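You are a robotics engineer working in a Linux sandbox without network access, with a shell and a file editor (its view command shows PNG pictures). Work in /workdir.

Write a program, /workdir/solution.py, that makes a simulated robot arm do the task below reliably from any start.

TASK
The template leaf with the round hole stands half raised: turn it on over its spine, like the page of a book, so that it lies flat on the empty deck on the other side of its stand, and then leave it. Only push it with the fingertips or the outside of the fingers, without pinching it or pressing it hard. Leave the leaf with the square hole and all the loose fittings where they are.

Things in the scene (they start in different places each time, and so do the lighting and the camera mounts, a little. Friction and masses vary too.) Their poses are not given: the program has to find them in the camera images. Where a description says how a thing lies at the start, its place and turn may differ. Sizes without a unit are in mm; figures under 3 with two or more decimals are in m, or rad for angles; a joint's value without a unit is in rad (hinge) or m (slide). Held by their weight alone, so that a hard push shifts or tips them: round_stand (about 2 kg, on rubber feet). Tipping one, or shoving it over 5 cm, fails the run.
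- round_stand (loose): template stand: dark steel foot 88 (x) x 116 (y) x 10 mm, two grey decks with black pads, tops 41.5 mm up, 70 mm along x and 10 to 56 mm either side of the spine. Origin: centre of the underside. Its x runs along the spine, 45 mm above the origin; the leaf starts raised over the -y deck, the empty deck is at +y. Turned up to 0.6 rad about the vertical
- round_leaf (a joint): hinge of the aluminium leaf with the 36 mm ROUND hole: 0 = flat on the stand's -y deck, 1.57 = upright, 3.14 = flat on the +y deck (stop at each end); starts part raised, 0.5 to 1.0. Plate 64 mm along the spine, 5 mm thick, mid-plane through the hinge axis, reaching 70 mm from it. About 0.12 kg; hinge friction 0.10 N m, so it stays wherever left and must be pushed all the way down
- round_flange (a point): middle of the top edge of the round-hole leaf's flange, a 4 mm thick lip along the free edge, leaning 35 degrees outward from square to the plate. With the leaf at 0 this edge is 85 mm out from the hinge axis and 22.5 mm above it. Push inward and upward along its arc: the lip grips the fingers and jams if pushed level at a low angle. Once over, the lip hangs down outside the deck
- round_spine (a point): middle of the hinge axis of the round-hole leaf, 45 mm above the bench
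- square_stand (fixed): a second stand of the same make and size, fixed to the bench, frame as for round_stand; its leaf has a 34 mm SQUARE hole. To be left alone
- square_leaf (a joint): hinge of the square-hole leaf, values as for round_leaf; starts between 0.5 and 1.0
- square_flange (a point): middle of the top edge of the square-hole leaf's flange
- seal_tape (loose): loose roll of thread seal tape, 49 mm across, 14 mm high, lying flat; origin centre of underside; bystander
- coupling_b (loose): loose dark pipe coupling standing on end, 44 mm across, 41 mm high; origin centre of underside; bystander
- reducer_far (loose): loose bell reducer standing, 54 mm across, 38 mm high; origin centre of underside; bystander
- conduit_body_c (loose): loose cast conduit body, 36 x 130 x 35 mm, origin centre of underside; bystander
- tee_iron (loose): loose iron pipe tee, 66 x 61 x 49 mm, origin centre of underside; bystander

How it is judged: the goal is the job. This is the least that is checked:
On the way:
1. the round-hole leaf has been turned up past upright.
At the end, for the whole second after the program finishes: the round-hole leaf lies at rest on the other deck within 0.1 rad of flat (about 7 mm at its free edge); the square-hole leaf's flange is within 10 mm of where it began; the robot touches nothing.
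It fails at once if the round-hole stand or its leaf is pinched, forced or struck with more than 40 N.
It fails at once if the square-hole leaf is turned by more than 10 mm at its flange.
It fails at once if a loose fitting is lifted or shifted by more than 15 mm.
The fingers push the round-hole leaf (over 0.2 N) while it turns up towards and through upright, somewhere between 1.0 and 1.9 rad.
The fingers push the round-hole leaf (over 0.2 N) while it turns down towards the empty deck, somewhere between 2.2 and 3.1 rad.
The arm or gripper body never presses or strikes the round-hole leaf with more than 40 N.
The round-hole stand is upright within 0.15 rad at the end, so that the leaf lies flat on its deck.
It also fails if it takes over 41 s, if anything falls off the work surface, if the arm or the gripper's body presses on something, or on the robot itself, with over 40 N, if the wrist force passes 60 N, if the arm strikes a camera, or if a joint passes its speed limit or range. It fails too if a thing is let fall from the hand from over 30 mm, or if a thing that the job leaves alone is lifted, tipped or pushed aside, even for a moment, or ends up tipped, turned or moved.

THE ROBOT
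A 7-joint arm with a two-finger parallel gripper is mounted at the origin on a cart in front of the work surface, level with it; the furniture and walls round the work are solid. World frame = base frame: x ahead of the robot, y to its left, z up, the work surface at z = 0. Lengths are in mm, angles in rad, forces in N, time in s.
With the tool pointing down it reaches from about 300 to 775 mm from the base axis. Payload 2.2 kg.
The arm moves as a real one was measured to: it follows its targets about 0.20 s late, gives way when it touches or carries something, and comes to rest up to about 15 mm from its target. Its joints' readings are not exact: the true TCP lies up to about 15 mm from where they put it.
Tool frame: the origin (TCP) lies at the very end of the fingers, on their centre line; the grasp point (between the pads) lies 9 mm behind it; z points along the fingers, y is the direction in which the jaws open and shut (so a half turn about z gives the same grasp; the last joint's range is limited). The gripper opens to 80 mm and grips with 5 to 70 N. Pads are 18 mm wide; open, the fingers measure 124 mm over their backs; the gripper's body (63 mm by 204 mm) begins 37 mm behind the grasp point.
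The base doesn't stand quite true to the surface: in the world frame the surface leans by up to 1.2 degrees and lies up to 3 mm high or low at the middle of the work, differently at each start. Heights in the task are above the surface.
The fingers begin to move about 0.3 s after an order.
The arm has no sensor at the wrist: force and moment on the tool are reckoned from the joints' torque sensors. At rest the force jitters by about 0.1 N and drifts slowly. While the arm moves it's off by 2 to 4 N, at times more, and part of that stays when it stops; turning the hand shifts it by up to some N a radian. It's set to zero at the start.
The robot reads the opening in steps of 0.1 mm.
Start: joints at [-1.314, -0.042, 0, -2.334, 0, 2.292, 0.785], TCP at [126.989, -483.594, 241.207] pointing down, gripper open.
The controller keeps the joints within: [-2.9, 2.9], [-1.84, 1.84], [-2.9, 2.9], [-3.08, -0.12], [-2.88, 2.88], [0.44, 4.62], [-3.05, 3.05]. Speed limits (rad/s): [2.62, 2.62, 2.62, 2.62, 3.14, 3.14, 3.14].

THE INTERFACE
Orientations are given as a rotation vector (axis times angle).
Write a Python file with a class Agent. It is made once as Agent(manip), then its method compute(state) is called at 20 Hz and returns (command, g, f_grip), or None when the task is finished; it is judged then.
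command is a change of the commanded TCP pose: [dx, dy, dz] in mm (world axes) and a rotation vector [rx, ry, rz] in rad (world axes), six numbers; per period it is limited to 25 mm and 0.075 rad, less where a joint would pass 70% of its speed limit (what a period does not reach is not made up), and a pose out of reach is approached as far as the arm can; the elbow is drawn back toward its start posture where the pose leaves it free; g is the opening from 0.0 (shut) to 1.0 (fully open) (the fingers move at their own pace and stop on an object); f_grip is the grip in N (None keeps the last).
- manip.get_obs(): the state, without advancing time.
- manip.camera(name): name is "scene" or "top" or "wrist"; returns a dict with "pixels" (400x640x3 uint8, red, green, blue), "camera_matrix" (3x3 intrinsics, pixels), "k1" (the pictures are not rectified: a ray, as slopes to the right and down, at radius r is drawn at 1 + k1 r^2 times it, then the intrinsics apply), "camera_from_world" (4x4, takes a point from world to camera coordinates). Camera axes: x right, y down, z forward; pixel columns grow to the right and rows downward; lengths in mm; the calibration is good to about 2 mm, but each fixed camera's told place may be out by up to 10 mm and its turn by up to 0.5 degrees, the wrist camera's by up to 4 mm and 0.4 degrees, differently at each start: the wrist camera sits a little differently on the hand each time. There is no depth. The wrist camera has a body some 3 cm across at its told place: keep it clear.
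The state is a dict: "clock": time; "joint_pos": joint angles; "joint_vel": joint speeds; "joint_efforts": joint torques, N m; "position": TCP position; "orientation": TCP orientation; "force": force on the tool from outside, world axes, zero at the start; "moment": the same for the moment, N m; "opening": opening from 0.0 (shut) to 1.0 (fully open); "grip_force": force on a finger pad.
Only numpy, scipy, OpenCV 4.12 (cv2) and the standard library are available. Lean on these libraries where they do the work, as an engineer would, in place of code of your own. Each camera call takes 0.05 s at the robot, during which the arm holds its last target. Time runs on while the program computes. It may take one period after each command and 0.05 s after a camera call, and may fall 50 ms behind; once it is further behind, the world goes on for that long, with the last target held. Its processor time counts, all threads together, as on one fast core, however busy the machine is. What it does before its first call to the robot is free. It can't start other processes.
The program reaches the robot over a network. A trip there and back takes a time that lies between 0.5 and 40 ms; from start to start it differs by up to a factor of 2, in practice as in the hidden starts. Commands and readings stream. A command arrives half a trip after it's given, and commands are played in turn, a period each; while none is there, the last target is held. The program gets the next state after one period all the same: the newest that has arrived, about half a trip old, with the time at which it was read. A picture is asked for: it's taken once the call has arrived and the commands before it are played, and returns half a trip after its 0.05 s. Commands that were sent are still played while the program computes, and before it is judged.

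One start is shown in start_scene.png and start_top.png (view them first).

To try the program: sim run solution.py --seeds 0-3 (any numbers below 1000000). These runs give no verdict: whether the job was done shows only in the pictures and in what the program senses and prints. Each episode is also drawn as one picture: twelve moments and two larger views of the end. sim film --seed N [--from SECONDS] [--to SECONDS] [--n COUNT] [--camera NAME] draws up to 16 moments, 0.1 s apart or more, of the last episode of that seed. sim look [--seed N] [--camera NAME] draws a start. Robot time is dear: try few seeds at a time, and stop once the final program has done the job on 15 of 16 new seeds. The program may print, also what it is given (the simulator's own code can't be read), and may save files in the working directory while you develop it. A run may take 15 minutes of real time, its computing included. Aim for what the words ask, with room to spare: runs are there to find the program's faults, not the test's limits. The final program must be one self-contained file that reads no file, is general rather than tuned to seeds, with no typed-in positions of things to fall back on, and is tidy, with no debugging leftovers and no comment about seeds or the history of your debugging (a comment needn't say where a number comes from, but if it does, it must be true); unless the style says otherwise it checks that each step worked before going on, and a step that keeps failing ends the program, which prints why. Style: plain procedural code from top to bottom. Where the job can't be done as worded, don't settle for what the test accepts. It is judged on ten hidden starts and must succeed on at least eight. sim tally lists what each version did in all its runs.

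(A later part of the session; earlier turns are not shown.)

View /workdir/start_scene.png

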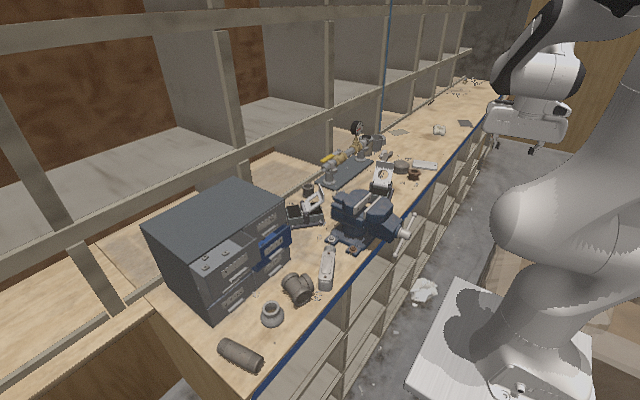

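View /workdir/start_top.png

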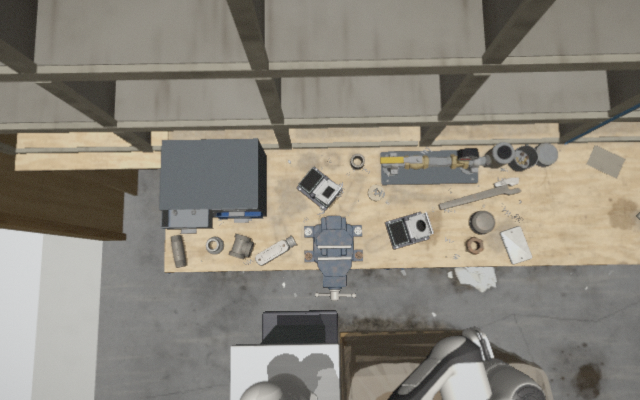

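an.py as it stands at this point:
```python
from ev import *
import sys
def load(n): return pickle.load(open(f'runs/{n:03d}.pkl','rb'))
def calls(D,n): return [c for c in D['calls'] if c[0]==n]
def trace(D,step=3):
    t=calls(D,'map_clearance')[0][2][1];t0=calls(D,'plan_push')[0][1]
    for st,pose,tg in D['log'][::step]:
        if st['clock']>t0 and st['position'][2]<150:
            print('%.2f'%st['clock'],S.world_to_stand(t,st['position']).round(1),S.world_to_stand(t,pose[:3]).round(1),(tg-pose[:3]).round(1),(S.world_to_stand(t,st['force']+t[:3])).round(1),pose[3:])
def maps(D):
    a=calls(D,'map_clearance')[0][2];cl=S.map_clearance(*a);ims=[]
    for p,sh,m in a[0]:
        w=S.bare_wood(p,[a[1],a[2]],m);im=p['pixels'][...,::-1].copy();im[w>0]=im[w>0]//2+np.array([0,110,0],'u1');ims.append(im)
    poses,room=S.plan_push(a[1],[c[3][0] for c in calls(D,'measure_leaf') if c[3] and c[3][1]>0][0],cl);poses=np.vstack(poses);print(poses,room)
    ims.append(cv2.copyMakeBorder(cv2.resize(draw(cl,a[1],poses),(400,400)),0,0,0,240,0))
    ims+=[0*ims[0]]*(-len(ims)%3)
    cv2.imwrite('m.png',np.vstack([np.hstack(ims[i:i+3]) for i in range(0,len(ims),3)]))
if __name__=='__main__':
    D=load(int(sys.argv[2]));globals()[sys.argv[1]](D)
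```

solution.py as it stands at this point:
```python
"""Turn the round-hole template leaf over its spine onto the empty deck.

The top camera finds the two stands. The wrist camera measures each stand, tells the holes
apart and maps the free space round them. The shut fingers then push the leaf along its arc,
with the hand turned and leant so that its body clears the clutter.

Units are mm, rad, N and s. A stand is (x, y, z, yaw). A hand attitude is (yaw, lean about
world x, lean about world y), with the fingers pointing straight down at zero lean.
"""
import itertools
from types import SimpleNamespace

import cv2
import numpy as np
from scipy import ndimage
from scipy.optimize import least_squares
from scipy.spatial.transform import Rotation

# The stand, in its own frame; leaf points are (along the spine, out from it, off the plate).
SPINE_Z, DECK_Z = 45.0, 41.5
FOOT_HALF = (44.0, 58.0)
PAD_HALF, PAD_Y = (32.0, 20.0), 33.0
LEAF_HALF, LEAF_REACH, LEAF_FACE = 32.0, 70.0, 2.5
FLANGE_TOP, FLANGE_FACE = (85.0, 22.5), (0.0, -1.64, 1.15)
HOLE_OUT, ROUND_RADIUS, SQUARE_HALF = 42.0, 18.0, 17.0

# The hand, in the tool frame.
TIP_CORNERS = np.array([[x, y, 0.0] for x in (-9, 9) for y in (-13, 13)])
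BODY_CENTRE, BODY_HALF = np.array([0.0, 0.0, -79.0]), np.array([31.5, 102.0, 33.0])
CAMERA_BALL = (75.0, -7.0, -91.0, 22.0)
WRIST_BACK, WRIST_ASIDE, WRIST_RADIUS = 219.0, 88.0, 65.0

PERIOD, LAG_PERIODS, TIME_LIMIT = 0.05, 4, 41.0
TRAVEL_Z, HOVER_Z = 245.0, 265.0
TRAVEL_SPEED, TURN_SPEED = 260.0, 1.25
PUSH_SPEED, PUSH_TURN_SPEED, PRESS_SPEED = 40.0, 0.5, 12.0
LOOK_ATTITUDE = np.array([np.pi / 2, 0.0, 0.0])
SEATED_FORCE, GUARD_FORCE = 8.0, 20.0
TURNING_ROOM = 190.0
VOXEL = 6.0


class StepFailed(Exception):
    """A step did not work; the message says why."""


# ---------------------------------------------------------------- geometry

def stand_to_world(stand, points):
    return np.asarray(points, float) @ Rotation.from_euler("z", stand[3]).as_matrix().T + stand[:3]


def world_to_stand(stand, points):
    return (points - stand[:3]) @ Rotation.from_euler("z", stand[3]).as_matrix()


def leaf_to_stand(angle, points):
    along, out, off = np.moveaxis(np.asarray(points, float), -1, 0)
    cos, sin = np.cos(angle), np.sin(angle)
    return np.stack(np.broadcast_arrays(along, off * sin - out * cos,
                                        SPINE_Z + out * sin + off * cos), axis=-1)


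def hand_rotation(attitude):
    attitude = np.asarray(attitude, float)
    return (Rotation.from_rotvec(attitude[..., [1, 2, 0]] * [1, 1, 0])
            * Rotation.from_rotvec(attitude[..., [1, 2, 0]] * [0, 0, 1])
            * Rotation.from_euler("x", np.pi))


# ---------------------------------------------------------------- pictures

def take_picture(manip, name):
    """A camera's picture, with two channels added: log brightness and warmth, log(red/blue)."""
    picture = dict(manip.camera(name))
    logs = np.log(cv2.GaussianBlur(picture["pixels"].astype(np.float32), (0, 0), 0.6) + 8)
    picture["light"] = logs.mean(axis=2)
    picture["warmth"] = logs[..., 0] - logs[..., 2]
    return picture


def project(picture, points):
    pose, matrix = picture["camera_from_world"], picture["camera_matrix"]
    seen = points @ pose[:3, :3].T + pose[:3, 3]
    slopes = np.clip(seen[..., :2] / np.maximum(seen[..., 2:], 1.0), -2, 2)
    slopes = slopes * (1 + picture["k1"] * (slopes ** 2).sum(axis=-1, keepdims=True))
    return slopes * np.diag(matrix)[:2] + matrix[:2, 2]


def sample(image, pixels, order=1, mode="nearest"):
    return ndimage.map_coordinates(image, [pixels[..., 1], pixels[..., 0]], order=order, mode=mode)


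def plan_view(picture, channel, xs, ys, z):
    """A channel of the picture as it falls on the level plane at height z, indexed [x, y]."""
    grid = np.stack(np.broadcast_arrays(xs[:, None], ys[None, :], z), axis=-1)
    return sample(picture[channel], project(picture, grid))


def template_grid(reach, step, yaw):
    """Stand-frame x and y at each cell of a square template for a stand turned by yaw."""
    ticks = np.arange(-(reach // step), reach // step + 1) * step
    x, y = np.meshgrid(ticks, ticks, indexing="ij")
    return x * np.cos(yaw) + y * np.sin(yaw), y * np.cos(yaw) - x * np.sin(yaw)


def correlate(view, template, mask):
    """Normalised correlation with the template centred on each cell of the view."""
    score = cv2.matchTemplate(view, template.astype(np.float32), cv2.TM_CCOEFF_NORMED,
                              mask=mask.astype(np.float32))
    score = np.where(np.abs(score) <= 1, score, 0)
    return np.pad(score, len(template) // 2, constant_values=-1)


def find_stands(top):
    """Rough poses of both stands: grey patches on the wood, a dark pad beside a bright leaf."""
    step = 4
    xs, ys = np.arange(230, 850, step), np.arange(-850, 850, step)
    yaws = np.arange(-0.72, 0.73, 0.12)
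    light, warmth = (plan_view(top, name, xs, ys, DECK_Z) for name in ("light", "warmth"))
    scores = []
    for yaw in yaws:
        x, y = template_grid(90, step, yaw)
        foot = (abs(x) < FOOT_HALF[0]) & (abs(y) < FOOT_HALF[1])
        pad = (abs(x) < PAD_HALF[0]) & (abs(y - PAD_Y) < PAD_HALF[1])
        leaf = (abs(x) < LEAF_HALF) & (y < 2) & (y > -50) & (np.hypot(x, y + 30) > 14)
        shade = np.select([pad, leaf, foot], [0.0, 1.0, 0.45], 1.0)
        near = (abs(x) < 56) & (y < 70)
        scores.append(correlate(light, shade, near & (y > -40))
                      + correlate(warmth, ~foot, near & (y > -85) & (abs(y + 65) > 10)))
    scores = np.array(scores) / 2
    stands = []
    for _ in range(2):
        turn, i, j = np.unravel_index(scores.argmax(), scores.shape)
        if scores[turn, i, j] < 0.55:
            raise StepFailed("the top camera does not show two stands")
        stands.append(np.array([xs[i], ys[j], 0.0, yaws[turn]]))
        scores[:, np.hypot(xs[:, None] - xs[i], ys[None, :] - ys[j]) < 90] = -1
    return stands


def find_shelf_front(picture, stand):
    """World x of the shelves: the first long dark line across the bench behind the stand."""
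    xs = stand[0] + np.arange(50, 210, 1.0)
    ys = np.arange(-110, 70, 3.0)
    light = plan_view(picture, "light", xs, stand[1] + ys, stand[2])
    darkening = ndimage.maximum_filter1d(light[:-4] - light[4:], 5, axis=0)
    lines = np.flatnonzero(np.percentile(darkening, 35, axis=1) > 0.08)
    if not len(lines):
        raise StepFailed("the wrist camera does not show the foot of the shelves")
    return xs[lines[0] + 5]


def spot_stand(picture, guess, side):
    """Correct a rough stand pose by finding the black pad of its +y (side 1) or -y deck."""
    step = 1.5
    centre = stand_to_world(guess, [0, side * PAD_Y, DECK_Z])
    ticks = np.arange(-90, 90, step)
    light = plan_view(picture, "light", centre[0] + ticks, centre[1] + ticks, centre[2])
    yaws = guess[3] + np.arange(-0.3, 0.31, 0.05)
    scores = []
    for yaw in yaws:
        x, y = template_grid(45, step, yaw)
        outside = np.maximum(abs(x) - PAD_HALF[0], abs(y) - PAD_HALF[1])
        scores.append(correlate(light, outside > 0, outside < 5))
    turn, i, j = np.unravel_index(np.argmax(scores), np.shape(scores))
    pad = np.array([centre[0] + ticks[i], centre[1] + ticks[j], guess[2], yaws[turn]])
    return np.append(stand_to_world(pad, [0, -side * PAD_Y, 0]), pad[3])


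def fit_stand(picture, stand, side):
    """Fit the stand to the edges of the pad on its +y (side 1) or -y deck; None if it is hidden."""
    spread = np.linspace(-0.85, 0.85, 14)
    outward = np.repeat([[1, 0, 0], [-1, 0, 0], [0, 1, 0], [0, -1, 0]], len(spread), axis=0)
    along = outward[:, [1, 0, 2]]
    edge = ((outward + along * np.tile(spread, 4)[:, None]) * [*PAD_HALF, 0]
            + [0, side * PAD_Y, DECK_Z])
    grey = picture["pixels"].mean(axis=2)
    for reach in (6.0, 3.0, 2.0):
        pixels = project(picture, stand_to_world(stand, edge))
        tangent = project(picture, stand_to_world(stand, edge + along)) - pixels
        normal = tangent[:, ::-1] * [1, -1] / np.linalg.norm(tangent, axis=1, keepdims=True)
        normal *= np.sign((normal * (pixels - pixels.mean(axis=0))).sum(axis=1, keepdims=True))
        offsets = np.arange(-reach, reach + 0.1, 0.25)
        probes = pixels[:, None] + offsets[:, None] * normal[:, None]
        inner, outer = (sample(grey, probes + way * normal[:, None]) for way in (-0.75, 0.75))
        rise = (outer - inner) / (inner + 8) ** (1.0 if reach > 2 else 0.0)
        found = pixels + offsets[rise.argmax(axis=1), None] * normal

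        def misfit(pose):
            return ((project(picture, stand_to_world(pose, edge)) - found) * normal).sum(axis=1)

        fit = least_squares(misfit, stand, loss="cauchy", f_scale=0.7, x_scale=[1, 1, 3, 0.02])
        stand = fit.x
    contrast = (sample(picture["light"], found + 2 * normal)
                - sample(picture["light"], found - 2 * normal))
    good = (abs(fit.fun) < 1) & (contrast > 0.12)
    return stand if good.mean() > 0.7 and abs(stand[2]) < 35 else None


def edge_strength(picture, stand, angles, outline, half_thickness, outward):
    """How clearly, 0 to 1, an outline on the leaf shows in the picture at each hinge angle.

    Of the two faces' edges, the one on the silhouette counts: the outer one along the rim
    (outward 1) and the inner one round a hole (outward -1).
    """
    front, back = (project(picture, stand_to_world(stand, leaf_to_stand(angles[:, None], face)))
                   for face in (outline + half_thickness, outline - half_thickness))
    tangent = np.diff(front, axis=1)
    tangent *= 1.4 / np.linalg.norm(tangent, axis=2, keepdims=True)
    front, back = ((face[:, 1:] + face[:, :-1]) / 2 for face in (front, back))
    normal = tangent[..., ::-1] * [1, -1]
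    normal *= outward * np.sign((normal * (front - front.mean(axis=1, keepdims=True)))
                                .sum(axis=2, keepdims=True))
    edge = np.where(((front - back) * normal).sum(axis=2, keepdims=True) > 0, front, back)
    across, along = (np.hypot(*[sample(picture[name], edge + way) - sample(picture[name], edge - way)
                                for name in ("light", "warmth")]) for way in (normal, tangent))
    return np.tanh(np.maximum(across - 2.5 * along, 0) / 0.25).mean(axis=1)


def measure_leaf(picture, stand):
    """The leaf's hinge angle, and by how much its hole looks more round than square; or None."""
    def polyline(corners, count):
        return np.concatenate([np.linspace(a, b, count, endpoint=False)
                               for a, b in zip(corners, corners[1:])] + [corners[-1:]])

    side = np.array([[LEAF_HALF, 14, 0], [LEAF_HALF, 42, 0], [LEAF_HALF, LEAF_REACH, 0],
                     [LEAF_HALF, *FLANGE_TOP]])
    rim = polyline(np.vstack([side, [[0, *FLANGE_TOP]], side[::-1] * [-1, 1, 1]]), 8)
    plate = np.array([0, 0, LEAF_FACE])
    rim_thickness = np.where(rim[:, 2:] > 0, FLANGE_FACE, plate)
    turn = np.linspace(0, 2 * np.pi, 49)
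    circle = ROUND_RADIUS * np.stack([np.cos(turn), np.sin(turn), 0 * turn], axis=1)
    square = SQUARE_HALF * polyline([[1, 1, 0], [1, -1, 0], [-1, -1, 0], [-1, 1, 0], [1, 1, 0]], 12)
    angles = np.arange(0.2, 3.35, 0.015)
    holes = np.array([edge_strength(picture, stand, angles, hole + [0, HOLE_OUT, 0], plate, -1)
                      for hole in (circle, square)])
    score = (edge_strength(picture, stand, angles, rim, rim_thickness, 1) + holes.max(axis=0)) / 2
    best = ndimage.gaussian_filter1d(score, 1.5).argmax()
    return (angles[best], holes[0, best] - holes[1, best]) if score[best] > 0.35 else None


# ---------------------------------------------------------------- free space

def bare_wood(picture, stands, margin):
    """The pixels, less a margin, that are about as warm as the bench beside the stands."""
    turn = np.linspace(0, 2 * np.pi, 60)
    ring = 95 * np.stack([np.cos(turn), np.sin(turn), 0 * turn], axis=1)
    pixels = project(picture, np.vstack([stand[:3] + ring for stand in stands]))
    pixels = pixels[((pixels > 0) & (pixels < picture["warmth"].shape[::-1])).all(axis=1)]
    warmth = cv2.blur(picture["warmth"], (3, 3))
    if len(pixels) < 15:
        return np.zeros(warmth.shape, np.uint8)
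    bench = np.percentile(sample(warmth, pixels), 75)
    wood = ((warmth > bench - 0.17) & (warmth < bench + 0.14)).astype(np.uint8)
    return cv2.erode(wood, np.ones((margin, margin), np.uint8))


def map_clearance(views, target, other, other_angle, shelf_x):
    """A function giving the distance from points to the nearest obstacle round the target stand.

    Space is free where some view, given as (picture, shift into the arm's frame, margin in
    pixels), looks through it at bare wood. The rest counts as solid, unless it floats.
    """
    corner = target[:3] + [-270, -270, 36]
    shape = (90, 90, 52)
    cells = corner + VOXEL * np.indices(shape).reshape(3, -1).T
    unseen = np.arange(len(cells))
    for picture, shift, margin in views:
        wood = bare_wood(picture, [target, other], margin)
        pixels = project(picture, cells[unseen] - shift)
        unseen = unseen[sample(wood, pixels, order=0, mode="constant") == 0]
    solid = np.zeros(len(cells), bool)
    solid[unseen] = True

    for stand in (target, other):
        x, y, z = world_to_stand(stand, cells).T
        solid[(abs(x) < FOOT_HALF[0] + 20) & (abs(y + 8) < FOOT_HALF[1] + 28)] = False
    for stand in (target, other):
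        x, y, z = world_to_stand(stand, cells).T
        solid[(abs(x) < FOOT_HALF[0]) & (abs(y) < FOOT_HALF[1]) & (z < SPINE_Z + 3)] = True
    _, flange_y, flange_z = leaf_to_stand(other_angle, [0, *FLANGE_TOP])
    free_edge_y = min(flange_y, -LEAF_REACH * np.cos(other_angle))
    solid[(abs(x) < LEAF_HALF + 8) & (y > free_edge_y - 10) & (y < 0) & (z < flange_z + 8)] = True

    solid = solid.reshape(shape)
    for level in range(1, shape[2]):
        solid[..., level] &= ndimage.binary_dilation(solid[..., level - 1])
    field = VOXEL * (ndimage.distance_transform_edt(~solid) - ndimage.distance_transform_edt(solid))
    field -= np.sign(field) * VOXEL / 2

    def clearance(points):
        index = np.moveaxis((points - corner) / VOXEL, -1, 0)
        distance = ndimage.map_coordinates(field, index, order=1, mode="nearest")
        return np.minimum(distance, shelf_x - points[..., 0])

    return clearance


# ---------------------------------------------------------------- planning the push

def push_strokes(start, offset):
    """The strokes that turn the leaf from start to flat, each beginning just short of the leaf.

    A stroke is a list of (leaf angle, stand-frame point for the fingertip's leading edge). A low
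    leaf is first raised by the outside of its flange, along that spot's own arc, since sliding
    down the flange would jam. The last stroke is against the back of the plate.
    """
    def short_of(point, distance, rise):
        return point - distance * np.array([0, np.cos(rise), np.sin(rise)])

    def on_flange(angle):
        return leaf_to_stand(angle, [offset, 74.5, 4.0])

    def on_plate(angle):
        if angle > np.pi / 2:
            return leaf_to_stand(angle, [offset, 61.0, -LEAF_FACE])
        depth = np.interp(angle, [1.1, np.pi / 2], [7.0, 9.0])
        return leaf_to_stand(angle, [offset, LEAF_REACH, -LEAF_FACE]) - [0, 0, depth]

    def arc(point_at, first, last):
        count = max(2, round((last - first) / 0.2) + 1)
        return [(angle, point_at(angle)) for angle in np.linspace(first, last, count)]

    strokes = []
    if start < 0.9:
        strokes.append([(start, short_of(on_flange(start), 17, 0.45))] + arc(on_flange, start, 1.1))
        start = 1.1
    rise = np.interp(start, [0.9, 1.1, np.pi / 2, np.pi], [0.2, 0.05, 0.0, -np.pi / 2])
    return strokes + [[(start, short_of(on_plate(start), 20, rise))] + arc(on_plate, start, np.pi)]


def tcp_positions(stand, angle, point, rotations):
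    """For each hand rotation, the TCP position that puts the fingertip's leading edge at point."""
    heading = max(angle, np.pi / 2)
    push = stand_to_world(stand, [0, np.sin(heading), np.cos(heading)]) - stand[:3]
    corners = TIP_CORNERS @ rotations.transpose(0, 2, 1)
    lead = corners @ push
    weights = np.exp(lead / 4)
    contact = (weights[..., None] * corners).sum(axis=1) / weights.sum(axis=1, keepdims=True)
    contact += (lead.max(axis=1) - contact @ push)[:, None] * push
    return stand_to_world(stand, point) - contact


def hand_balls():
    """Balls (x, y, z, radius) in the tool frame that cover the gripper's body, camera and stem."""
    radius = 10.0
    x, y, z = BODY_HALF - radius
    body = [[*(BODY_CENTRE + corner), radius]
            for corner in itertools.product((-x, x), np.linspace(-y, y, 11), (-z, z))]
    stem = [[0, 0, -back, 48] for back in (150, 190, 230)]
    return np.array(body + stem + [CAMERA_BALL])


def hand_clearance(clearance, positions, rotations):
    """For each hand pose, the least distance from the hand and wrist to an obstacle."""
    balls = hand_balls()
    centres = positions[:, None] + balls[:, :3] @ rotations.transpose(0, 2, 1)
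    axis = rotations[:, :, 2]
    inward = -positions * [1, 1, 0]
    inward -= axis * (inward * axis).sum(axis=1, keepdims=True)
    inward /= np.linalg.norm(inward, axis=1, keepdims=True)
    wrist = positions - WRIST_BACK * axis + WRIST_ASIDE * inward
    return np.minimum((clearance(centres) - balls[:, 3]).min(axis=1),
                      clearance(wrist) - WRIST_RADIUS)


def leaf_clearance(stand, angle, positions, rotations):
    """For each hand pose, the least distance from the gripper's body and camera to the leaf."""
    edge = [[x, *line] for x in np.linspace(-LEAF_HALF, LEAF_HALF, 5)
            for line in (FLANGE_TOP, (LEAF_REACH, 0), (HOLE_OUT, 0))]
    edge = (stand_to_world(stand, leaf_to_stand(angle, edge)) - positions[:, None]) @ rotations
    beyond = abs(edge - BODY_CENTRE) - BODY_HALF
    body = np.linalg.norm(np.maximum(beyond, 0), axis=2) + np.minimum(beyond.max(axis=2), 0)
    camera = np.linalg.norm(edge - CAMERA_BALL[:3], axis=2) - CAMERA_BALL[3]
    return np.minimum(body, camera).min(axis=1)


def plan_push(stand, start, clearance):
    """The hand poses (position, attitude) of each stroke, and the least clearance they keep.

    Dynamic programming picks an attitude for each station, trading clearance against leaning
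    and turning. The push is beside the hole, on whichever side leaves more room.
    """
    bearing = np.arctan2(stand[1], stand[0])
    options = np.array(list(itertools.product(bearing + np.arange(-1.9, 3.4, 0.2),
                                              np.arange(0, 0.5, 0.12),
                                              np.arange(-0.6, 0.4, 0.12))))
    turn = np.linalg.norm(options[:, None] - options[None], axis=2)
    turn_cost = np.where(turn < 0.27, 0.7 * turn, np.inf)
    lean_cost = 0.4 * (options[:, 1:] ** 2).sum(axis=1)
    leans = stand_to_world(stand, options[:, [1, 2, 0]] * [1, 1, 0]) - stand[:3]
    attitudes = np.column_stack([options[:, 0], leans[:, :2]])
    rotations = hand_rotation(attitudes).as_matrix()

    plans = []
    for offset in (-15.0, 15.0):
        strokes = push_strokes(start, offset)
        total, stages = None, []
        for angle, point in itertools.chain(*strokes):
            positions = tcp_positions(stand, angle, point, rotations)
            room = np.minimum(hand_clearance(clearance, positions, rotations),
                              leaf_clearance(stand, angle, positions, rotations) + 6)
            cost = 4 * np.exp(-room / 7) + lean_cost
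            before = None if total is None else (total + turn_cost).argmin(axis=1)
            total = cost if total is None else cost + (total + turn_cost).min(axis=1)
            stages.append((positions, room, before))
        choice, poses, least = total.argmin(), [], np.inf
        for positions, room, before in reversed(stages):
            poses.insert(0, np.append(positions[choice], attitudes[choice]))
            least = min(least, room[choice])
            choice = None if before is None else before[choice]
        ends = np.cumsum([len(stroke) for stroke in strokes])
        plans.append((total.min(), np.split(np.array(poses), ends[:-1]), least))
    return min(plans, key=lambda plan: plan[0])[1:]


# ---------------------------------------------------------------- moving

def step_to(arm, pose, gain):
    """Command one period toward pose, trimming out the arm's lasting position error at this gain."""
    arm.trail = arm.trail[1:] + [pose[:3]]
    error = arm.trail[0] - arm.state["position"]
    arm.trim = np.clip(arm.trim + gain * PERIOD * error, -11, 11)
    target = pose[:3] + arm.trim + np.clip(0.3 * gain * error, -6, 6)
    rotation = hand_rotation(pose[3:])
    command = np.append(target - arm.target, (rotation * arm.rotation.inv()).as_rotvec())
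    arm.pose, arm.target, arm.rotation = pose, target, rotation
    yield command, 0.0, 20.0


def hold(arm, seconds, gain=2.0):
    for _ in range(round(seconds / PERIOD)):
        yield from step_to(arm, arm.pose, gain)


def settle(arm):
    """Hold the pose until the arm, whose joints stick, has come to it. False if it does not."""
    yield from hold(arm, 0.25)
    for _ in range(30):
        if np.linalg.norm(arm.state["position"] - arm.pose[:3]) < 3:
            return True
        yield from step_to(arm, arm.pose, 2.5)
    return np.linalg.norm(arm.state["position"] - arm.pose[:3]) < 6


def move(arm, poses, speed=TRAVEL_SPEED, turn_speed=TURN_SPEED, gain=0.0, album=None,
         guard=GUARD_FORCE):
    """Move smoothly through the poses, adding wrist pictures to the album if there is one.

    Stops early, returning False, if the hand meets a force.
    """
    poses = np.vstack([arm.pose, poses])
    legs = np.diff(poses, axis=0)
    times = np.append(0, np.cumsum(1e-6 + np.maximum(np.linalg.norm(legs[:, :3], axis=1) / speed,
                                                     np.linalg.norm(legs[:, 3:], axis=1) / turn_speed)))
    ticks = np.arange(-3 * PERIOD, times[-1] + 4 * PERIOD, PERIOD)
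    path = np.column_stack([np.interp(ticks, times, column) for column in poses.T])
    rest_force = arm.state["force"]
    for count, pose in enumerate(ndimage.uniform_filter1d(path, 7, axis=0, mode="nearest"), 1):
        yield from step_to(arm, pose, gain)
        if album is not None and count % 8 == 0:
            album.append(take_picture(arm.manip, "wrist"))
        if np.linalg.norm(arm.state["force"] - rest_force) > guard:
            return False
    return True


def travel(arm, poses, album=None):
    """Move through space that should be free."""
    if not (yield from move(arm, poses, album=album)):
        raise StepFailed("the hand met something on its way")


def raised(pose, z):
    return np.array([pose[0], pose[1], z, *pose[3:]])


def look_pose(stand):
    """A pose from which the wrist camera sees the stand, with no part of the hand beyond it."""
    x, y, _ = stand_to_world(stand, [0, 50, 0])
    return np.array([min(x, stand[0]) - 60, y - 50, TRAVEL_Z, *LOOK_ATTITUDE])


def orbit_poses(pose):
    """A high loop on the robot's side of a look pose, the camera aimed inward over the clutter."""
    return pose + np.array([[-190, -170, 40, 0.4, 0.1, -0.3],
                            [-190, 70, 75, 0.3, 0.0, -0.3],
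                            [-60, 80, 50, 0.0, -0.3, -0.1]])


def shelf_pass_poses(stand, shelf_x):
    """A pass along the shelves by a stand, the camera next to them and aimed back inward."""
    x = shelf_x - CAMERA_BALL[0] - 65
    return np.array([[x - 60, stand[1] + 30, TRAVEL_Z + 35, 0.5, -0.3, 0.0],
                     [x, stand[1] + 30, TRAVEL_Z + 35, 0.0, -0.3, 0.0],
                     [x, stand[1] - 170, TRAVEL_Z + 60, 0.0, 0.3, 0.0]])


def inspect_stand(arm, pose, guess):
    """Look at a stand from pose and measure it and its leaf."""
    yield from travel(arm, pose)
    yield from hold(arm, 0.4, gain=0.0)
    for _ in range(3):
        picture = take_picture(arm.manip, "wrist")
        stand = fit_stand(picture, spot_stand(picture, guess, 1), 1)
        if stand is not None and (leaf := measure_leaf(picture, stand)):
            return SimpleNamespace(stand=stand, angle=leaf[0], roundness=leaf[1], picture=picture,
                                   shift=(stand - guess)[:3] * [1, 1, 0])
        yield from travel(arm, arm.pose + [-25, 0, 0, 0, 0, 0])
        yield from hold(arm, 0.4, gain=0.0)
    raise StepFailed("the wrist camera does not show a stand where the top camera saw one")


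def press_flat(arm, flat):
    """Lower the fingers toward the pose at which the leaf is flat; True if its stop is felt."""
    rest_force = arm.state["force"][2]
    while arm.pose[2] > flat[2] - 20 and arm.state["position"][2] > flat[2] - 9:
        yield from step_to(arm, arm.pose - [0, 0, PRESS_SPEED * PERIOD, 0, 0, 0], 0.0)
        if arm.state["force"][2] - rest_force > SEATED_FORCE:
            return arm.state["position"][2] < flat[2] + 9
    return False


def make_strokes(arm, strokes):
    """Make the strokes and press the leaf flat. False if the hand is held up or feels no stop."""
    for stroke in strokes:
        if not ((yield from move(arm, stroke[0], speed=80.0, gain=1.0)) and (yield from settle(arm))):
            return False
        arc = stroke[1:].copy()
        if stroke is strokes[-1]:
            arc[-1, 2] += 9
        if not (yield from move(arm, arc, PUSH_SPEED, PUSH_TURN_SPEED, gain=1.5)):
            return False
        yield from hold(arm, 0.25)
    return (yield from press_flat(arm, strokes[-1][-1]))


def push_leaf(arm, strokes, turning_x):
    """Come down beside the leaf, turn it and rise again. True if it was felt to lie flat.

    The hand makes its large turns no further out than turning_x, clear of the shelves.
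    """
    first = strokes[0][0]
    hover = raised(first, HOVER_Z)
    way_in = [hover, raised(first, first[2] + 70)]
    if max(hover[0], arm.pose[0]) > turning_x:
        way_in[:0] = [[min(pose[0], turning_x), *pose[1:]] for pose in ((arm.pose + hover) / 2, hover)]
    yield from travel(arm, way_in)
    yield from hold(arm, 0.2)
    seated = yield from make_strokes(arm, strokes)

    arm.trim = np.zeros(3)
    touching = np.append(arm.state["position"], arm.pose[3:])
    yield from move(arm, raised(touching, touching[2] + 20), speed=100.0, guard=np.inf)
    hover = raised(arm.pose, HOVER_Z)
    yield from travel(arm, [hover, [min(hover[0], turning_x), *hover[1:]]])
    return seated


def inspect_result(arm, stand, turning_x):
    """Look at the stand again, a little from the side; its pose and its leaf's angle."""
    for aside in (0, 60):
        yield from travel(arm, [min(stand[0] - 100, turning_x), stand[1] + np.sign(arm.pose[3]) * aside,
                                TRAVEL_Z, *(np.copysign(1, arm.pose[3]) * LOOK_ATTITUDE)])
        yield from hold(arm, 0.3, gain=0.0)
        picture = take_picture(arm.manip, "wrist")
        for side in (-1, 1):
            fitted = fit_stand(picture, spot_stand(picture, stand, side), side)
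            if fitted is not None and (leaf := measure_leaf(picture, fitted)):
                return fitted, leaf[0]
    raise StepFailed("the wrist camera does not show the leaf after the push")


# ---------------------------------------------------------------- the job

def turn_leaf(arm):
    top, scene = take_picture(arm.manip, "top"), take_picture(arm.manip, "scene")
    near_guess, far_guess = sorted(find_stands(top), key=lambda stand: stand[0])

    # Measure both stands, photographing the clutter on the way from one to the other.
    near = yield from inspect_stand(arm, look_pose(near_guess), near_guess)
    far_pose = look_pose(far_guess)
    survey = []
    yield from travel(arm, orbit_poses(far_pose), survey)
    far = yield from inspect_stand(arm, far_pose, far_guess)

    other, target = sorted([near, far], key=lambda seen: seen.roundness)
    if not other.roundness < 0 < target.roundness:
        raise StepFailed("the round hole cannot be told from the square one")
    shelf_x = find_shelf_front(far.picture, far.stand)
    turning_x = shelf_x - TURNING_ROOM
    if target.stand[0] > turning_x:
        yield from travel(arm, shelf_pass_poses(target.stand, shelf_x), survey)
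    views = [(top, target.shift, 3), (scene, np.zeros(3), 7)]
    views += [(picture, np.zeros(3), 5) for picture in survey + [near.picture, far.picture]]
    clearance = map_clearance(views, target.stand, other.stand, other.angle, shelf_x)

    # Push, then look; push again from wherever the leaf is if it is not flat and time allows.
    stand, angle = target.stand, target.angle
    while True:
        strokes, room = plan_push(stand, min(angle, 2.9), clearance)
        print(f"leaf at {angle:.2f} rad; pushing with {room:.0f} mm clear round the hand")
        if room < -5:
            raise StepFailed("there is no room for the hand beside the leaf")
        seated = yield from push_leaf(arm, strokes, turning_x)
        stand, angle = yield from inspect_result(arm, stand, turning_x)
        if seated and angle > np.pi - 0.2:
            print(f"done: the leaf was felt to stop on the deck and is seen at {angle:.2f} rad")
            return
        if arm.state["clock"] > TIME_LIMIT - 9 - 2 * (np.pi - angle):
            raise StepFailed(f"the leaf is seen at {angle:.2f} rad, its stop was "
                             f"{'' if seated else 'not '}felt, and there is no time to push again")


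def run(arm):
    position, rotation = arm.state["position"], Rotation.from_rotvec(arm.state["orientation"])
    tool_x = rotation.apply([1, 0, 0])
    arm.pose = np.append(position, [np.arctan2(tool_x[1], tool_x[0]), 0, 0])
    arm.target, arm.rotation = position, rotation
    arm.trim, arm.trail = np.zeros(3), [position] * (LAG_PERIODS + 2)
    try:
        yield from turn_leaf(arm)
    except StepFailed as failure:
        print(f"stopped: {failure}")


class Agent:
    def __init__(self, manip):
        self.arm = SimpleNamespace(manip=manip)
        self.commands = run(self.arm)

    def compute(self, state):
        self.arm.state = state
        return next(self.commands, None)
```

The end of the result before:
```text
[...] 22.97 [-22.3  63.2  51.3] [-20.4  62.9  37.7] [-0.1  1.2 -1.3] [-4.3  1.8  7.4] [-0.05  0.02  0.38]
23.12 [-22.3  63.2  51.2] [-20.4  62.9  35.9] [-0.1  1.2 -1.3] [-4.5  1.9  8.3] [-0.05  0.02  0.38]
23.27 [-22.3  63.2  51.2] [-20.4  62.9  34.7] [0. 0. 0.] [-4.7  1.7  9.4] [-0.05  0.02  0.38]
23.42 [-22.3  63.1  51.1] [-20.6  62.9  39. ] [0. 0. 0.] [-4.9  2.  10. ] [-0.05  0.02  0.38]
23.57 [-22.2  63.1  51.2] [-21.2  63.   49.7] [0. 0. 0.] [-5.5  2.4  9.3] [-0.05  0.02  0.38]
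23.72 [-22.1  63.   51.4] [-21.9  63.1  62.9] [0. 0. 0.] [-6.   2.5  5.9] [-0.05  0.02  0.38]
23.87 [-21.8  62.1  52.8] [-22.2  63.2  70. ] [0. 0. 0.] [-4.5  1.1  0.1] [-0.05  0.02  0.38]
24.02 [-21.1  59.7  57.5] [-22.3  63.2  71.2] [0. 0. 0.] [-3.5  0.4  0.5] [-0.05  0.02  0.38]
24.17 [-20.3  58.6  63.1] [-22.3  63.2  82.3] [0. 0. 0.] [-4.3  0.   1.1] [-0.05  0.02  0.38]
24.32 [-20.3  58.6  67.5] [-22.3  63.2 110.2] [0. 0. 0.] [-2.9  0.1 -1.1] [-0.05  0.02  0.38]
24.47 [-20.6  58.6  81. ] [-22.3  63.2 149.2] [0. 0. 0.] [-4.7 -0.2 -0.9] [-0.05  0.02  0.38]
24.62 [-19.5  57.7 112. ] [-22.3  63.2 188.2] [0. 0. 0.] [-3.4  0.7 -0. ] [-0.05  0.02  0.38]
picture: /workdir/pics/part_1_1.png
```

```bash
cd /workdir; python3 - <<'E'
s=open('solution.py').read()
def rep(a,b):
    global s
    assert a in s,a
    s=s.replace(a,b)
rep('''        depth = np.interp(angle, [1.1, np.pi / 2], [7.0, 9.0])
        return leaf_to_stand(angle, [offset, LEAF_REACH, -LEAF_FACE]) - [0, 0, depth]''','''        return leaf_to_stand(angle, [offset, LEAF_REACH, -LEAF_FACE]) - [0, 0, TIP_DEPTH]''')
rep('[offset, 61.0, -LEAF_FACE]','[offset, LEAF_REACH - TIP_DEPTH, -LEAF_FACE]')
rep('arc(on_flange, start, 1.1))\n        start = 1.1','arc(on_flange, start, 1.22))\n        start = 1.1  # the leaf ends a little short of the stroke, as the arm gives way')
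rep('TURNING_ROOM = 190.0','TIP_DEPTH = 10.5  # of the fingertip inside the plate\'s free edge, so as not to catch on it\nTURNING_ROOM = 190.0')
rep('''    Stops early, returning False, if the hand meets a force.
''','''    The gain fades under load. Stops early, returning False, if the load passes the guard.
''')
rep('''        yield from step_to(arm, pose, gain)
        if album''','''        load = np.linalg.norm(arm.state["force"] - rest_force)
        if load > guard:
            return False
        yield from step_to(arm, pose, gain * np.interp(load, [6, 11], [1, 0]))
        if album''')
rep('''        if np.linalg.norm(arm.state["force"] - rest_force) > guard:
            return False
''','')
open('solution.py','w').write(s)
E
cat > sm.py <<'E'
from an import *
import os
def summary(n):
    D=load(n);mc=calls(D,'map_clearance')
    if not mc: print(n,'no map');return
    a=mc[0][2];t=a[1];pl=calls(D,'plan_push')[0];strokes=pl[3][0];L=[l for l in D['log'] if l[0]['clock']>pl[1]]
    T=np.array([l[0]['clock'] for l in L]);P=np.array([l[0]['position'] for l in L]);F=np.array([l[0]['force'] for l in L]);Q=np.array([l[0]['joint_pos'] for l in D['log']])
    low=np.flatnonzero(P[:,2]<t[2]+125);dF=np.linalg.norm(F-F[low[0]],axis=1);Z=P[:,2]-t[2];arc=[i for i in low if Z[i]>68 and i<Z.argmin()]
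    far=a[1] if a[1][0]>a[2][0] else a[2];g=max(calls(D,'find_stands')[0][3],key=lambda q:q[0])
    sh=np.array([a[4]-750,far[1]-g[1],0])
    cl=[gt.clear(l[0]['position']-sh,S.Rotation.from_rotvec(l[0]['orientation']).as_matrix()@np.diag([1,-1,-1]),[a[2][0]-sh[0],a[2][1]-sh[1],a[2][3]]) for l in D['log'][::2]]
    lim=np.minimum(Q-[-2.9,-1.84,-2.9,-3.08,-2.88,.44,-3.05],[2.9,1.84,2.9,-.12,2.88,4.62,3.05]-Q).min()
    print(n,t,'arcF %.1f (z %.0f) pressF %.1f touch %.1f room %.0f boxes %.0f jl %.2f'%(dF[arc].max(),Z[arc][dF[arc].argmax()],dF[low].max(),P[:,2].min()-strokes[-1][-1][2],pl[3][1],min(cl),lim),strokes[0][0][3:],strokes[-1][-1][3:],[np.round(c[3],2).tolist() for c in calls(D,'measure_leaf') if c[3]],len(calls(D,'fit_stand')),round(a[4]))
for n in range(int(sys.argv[1]),len(os.listdir('runs'))): summary(n)
E
cat solution.py hook.py > dev.py; sim run dev.py --seeds 1,5,16,20 | grep -v -e fit_stand -e measure_leaf -e find_shelf; python3 sm.py 3
```

```text
seed 1: ran (29.51 s, 0.86 s of it while the program computed)
  peaks (forces smoothed over 0.04 s; joint_speed as a share of its limit): {'wrist_N': 9.2, 'joint_speed': 0.48}
  printed:
    leaf at 0.74 rad; pushing with 17 mm clear round the hand
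    done: the leaf was felt to stop on the deck and is seen at 3.02 rad
    dump 5
seed 5: ran (28.48 s, 0.86 s of it while the program computed)
  peaks (forces smoothed over 0.04 s; joint_speed as a share of its limit): {'wrist_N': 10.84, 'joint_speed': 0.5}
  printed:
    leaf at 0.79 rad; pushing with 19 mm clear round the hand
    done: the leaf was felt to stop on the deck and is seen at 3.16 rad
    dump 7
seed 16: stopped at 41.00 s: out of time (41.0 s, 0.91 s of it while the program computed)
  peaks (forces smoothed over 0.04 s; joint_speed as a share of its limit): {'wrist_N': 10.69, 'joint_speed': 0.55}
  printed:
    leaf at 0.65 rad; pushing with 11 mm clear round the hand
    leaf at 3.04 rad; pushing with 15 mm clear round the hand
seed 20: ran (26.97 s, 0.86 s of it while the program computed)
  peaks (forces smoothed over 0.04 s; joint_speed as a share of its limit): {'wrist_N': 10.38, 'joint_speed': 0.46}
  printed:
    leaf at 0.67 rad; pushing with 18 mm clear round the hand
    done: the leaf was felt to stop on the deck and is seen at 3.02 rad
    dump 6
seed 1 drawn, picture: /workdir/pics/film_12_1.png
seed 5 drawn, picture: /workdir/pics/film_12_5.png
seed 16 drawn, picture: /workdir/pics/film_12_16.png
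seed 20 drawn, picture: /workdir/pics/film_12_20.png
4 run
3 [ 623.94 -170.4    -1.22    0.56] arcF 18.4 (z 109) pressF 18.4 touch 1.9 room 18 boxes 7 jl 0.28 [-0.97  0.26 -0.41] [ 0.03 -0.06  0.1 ] [[0.67, -0.49], [0.74, 0.53], [3.04, 0.66]] 3 737
4 [ 591.42 -218.46    3.05    0.26] arcF 3.9 (z 69) pressF 9.7 touch 0.3 room 22 boxes 29 jl 0.32 [-0.45  0.03 -0.12] [-0.05  0.02  0.38] [[0.76, -0.39], [0.76, 0.61], [3.08, 0.65]] 3 738
5 [ 623.94 -170.4    -1.22    0.56] arcF 6.8 (z 95) pressF 11.0 touch 1.9 room 17 boxes 7 jl 0.28 [-0.97  0.26 -0.41] [ 0.03 -0.06  0.1 ] [[0.67, -0.49], [0.74, 0.53], [3.02, 0.67]] 3 737
6 [ 491.24 -400.16    3.58    0.56] arcF 5.1 (z 92) pressF 9.5 touch 1.0 room 18 boxes 40 jl 0.10 [ 2.62  0.36 -0.34] [2.62 0.   0.  ] [[0.67, 0.59], [0.95, -0.41], [3.02, 0.54]] 3 744
7 [ 590.85 -172.94   -2.16   -0.24] arcF 4.5 (z 108) pressF 11.4 touch 2.6 room 19 boxes 22 jl 0.28 [-0.38  0.    0.  ] [-0.38  0.12 -0.03] [[0.88, -0.43], [0.79, 0.7], [3.16, 0.63]] 3 741
```

```bash
cd /workdir; sim film --seed 16 --from 13 --to 28 --n 16 --camera wrist; python3 -c "
from an import *
D=load(6);Q=np.array([l[0]['joint_pos'] for l in D['log']]);print(Q.min(0),Q.max(0))"
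```

View /workdir/pics/film_12_16.png

```text
picture: /workdir/pics/part_2_16.png
[-1.31 -0.78 -0.08 -2.81 -0.11  2.01 -2.95] [-0.49  0.85  0.87 -1.45  0.45  2.63  0.79]
```

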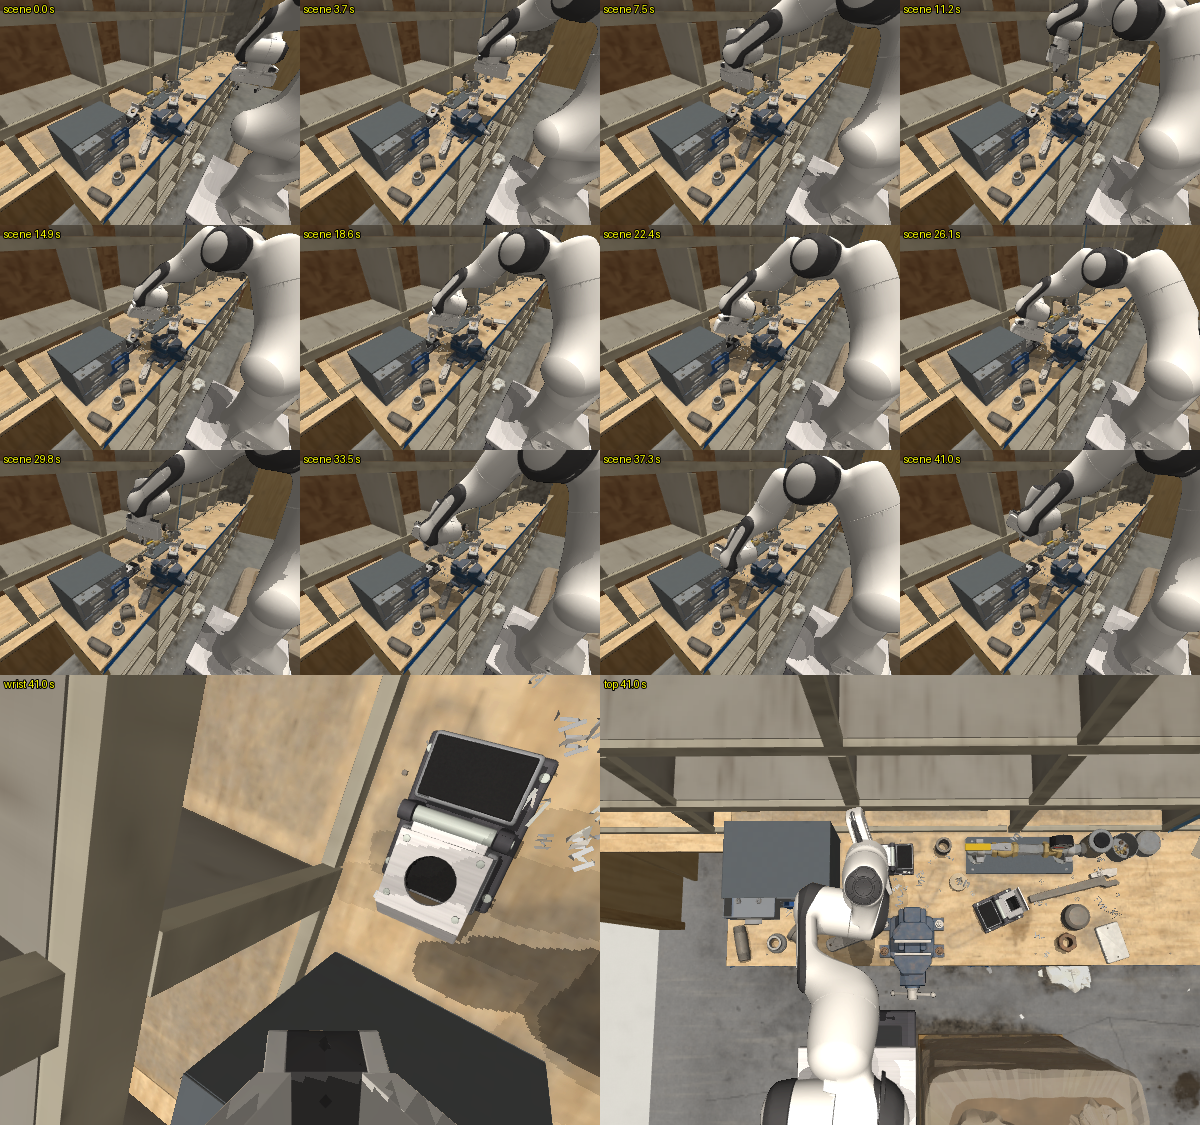

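```bash
cd /workdir; python3 - <<'E'
s=open('solution.py').read()
def rep(a,b):
    global s
    assert a in s,a
    s=s.replace(a,b)
rep('flat[2] - 20 and','flat[2] - 35 and');rep('40.0, 0.5, 12.0','40.0, 0.5, 16.0')
rep('return arm.state["position"][2] < flat[2] + 9','return arm.state["position"][2] < flat[2] + 7')
rep('np.arange(-1.9, 3.4, 0.2)','np.arange(-1.7, 3.15, 0.2)')
rep('''        stand, angle = yield from inspect_result''','''        felt = f"the leaf's stop on the deck was {'' if seated else 'not '}felt"
        if arm.state["clock"] > TIME_LIMIT - 4.5:
            print(f"{'done' if seated else 'stopped'}: {felt}; there is no time for a last look")
            return
        stand, angle = yield from inspect_result''')
a=s.index('            print(f"done: the leaf was');b=s.index('def run(arm)')
s=s[:a]+'''            print(f"done: {felt} and it is seen at {angle:.2f} rad")
            return
        if arm.state["clock"] > TIME_LIMIT - 10 - 2.5 * (np.pi - angle):
            raise StepFailed(f"{felt}, it is seen at {angle:.2f} rad, and time is too short to retry")


'''+s[b:]
rep('''        self.arm.state = state
''','''        self.arm.state = state
        if state["clock"] > TIME_LIMIT - 0.5:
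            print("stopped: out of time")
            return None
''')
open('solution.py','w').write(s)
E
cat solution.py hook.py > dev.py; sim run dev.py --seeds 16,9,4,37 | grep -v -e fit_stand -e measure_leaf -e find_shelf; python3 sm.py 8
```

```text
seed 16: ran (30.85 s, 0.83 s of it while the program computed)
  peaks (forces smoothed over 0.04 s; joint_speed as a share of its limit): {'wrist_N': 10.69, 'joint_speed': 0.55}
  printed:
    leaf at 0.65 rad; pushing with 11 mm clear round the hand
    done: the leaf's stop on the deck was felt and it is seen at 3.05 rad
    dump 8
seed 9: ran (29.82 s, 0.83 s of it while the program computed)
  peaks (forces smoothed over 0.04 s; joint_speed as a share of its limit): {'wrist_N': 10.08, 'joint_speed': 0.5}
  printed:
    leaf at 0.86 rad; pushing with 16 mm clear round the hand
    done: the leaf's stop on the deck was felt and it is seen at 3.01 rad
    dump 11
seed 4: ran (29.97 s, 0.73 s of it while the program computed)
  peaks (forces smoothed over 0.04 s; joint_speed as a share of its limit): {'wrist_N': 10.1, 'joint_speed': 0.48}
  printed:
    leaf at 0.89 rad; pushing with 16 mm clear round the hand
    done: the leaf's stop on the deck was felt and it is seen at 3.11 rad
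    dump 10
seed 37: ran (25.62 s, 0.77 s of it while the program computed)
  peaks (forces smoothed over 0.04 s; joint_speed as a share of its limit): {'wrist_N': 10.23, 'joint_speed': 0.47}
  printed:
    leaf at 0.91 rad; pushing with 18 mm clear round the hand
    done: the leaf's stop on the deck was felt and it is seen at 3.19 rad
    dump 9
seed 4 drawn, picture: /workdir/pics/film_16_4.png
seed 9 drawn, picture: /workdir/pics/film_16_9.png
seed 16 drawn, picture: /workdir/pics/film_16_16.png
seed 37 drawn, picture: /workdir/pics/film_16_37.png
4 run
8 [ 663.31 -114.03    4.82    0.02] arcF 11.9 (z 104) pressF 11.9 touch -4.9 room 11 boxes 0 jl 0.40 [ 2.53  0.13 -0.24] [2.53 0.48 0.01] [[0.76, -0.45], [0.65, 0.56], [3.05, 0.42]] 3 742
9 [649.96 -87.3   -5.17   0.28] arcF 5.2 (z 93) pressF 11.0 touch 3.2 room 18 boxes 10 jl 0.34 [-0.63  0.45 -0.25] [-1.43  0.12  0.03] [[0.61, -0.5], [0.91, 0.49], [3.19, 0.63]] 3 743
10 [ 636.05 -113.6    -0.95   -0.42] arcF 5.3 (z 103) pressF 10.3 touch 2.1 room 16 boxes 1 jl 0.33 [ 2.72  0.22 -0.1 ] [ 2.92  0.38 -0.04] [[0.58, -0.44], [0.89, 0.51], [3.11, 0.51]] 3 742
11 [ 639.54 -137.11   -0.83    0.54] arcF 5.4 (z 103) pressF 10.9 touch 0.5 room 16 boxes 6 jl 0.33 [ 2.49  0.12 -0.21] [2.89 0.04 0.16] [[0.95, -0.34], [0.86, 0.55], [3.01, 0.6]] 3 744
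```

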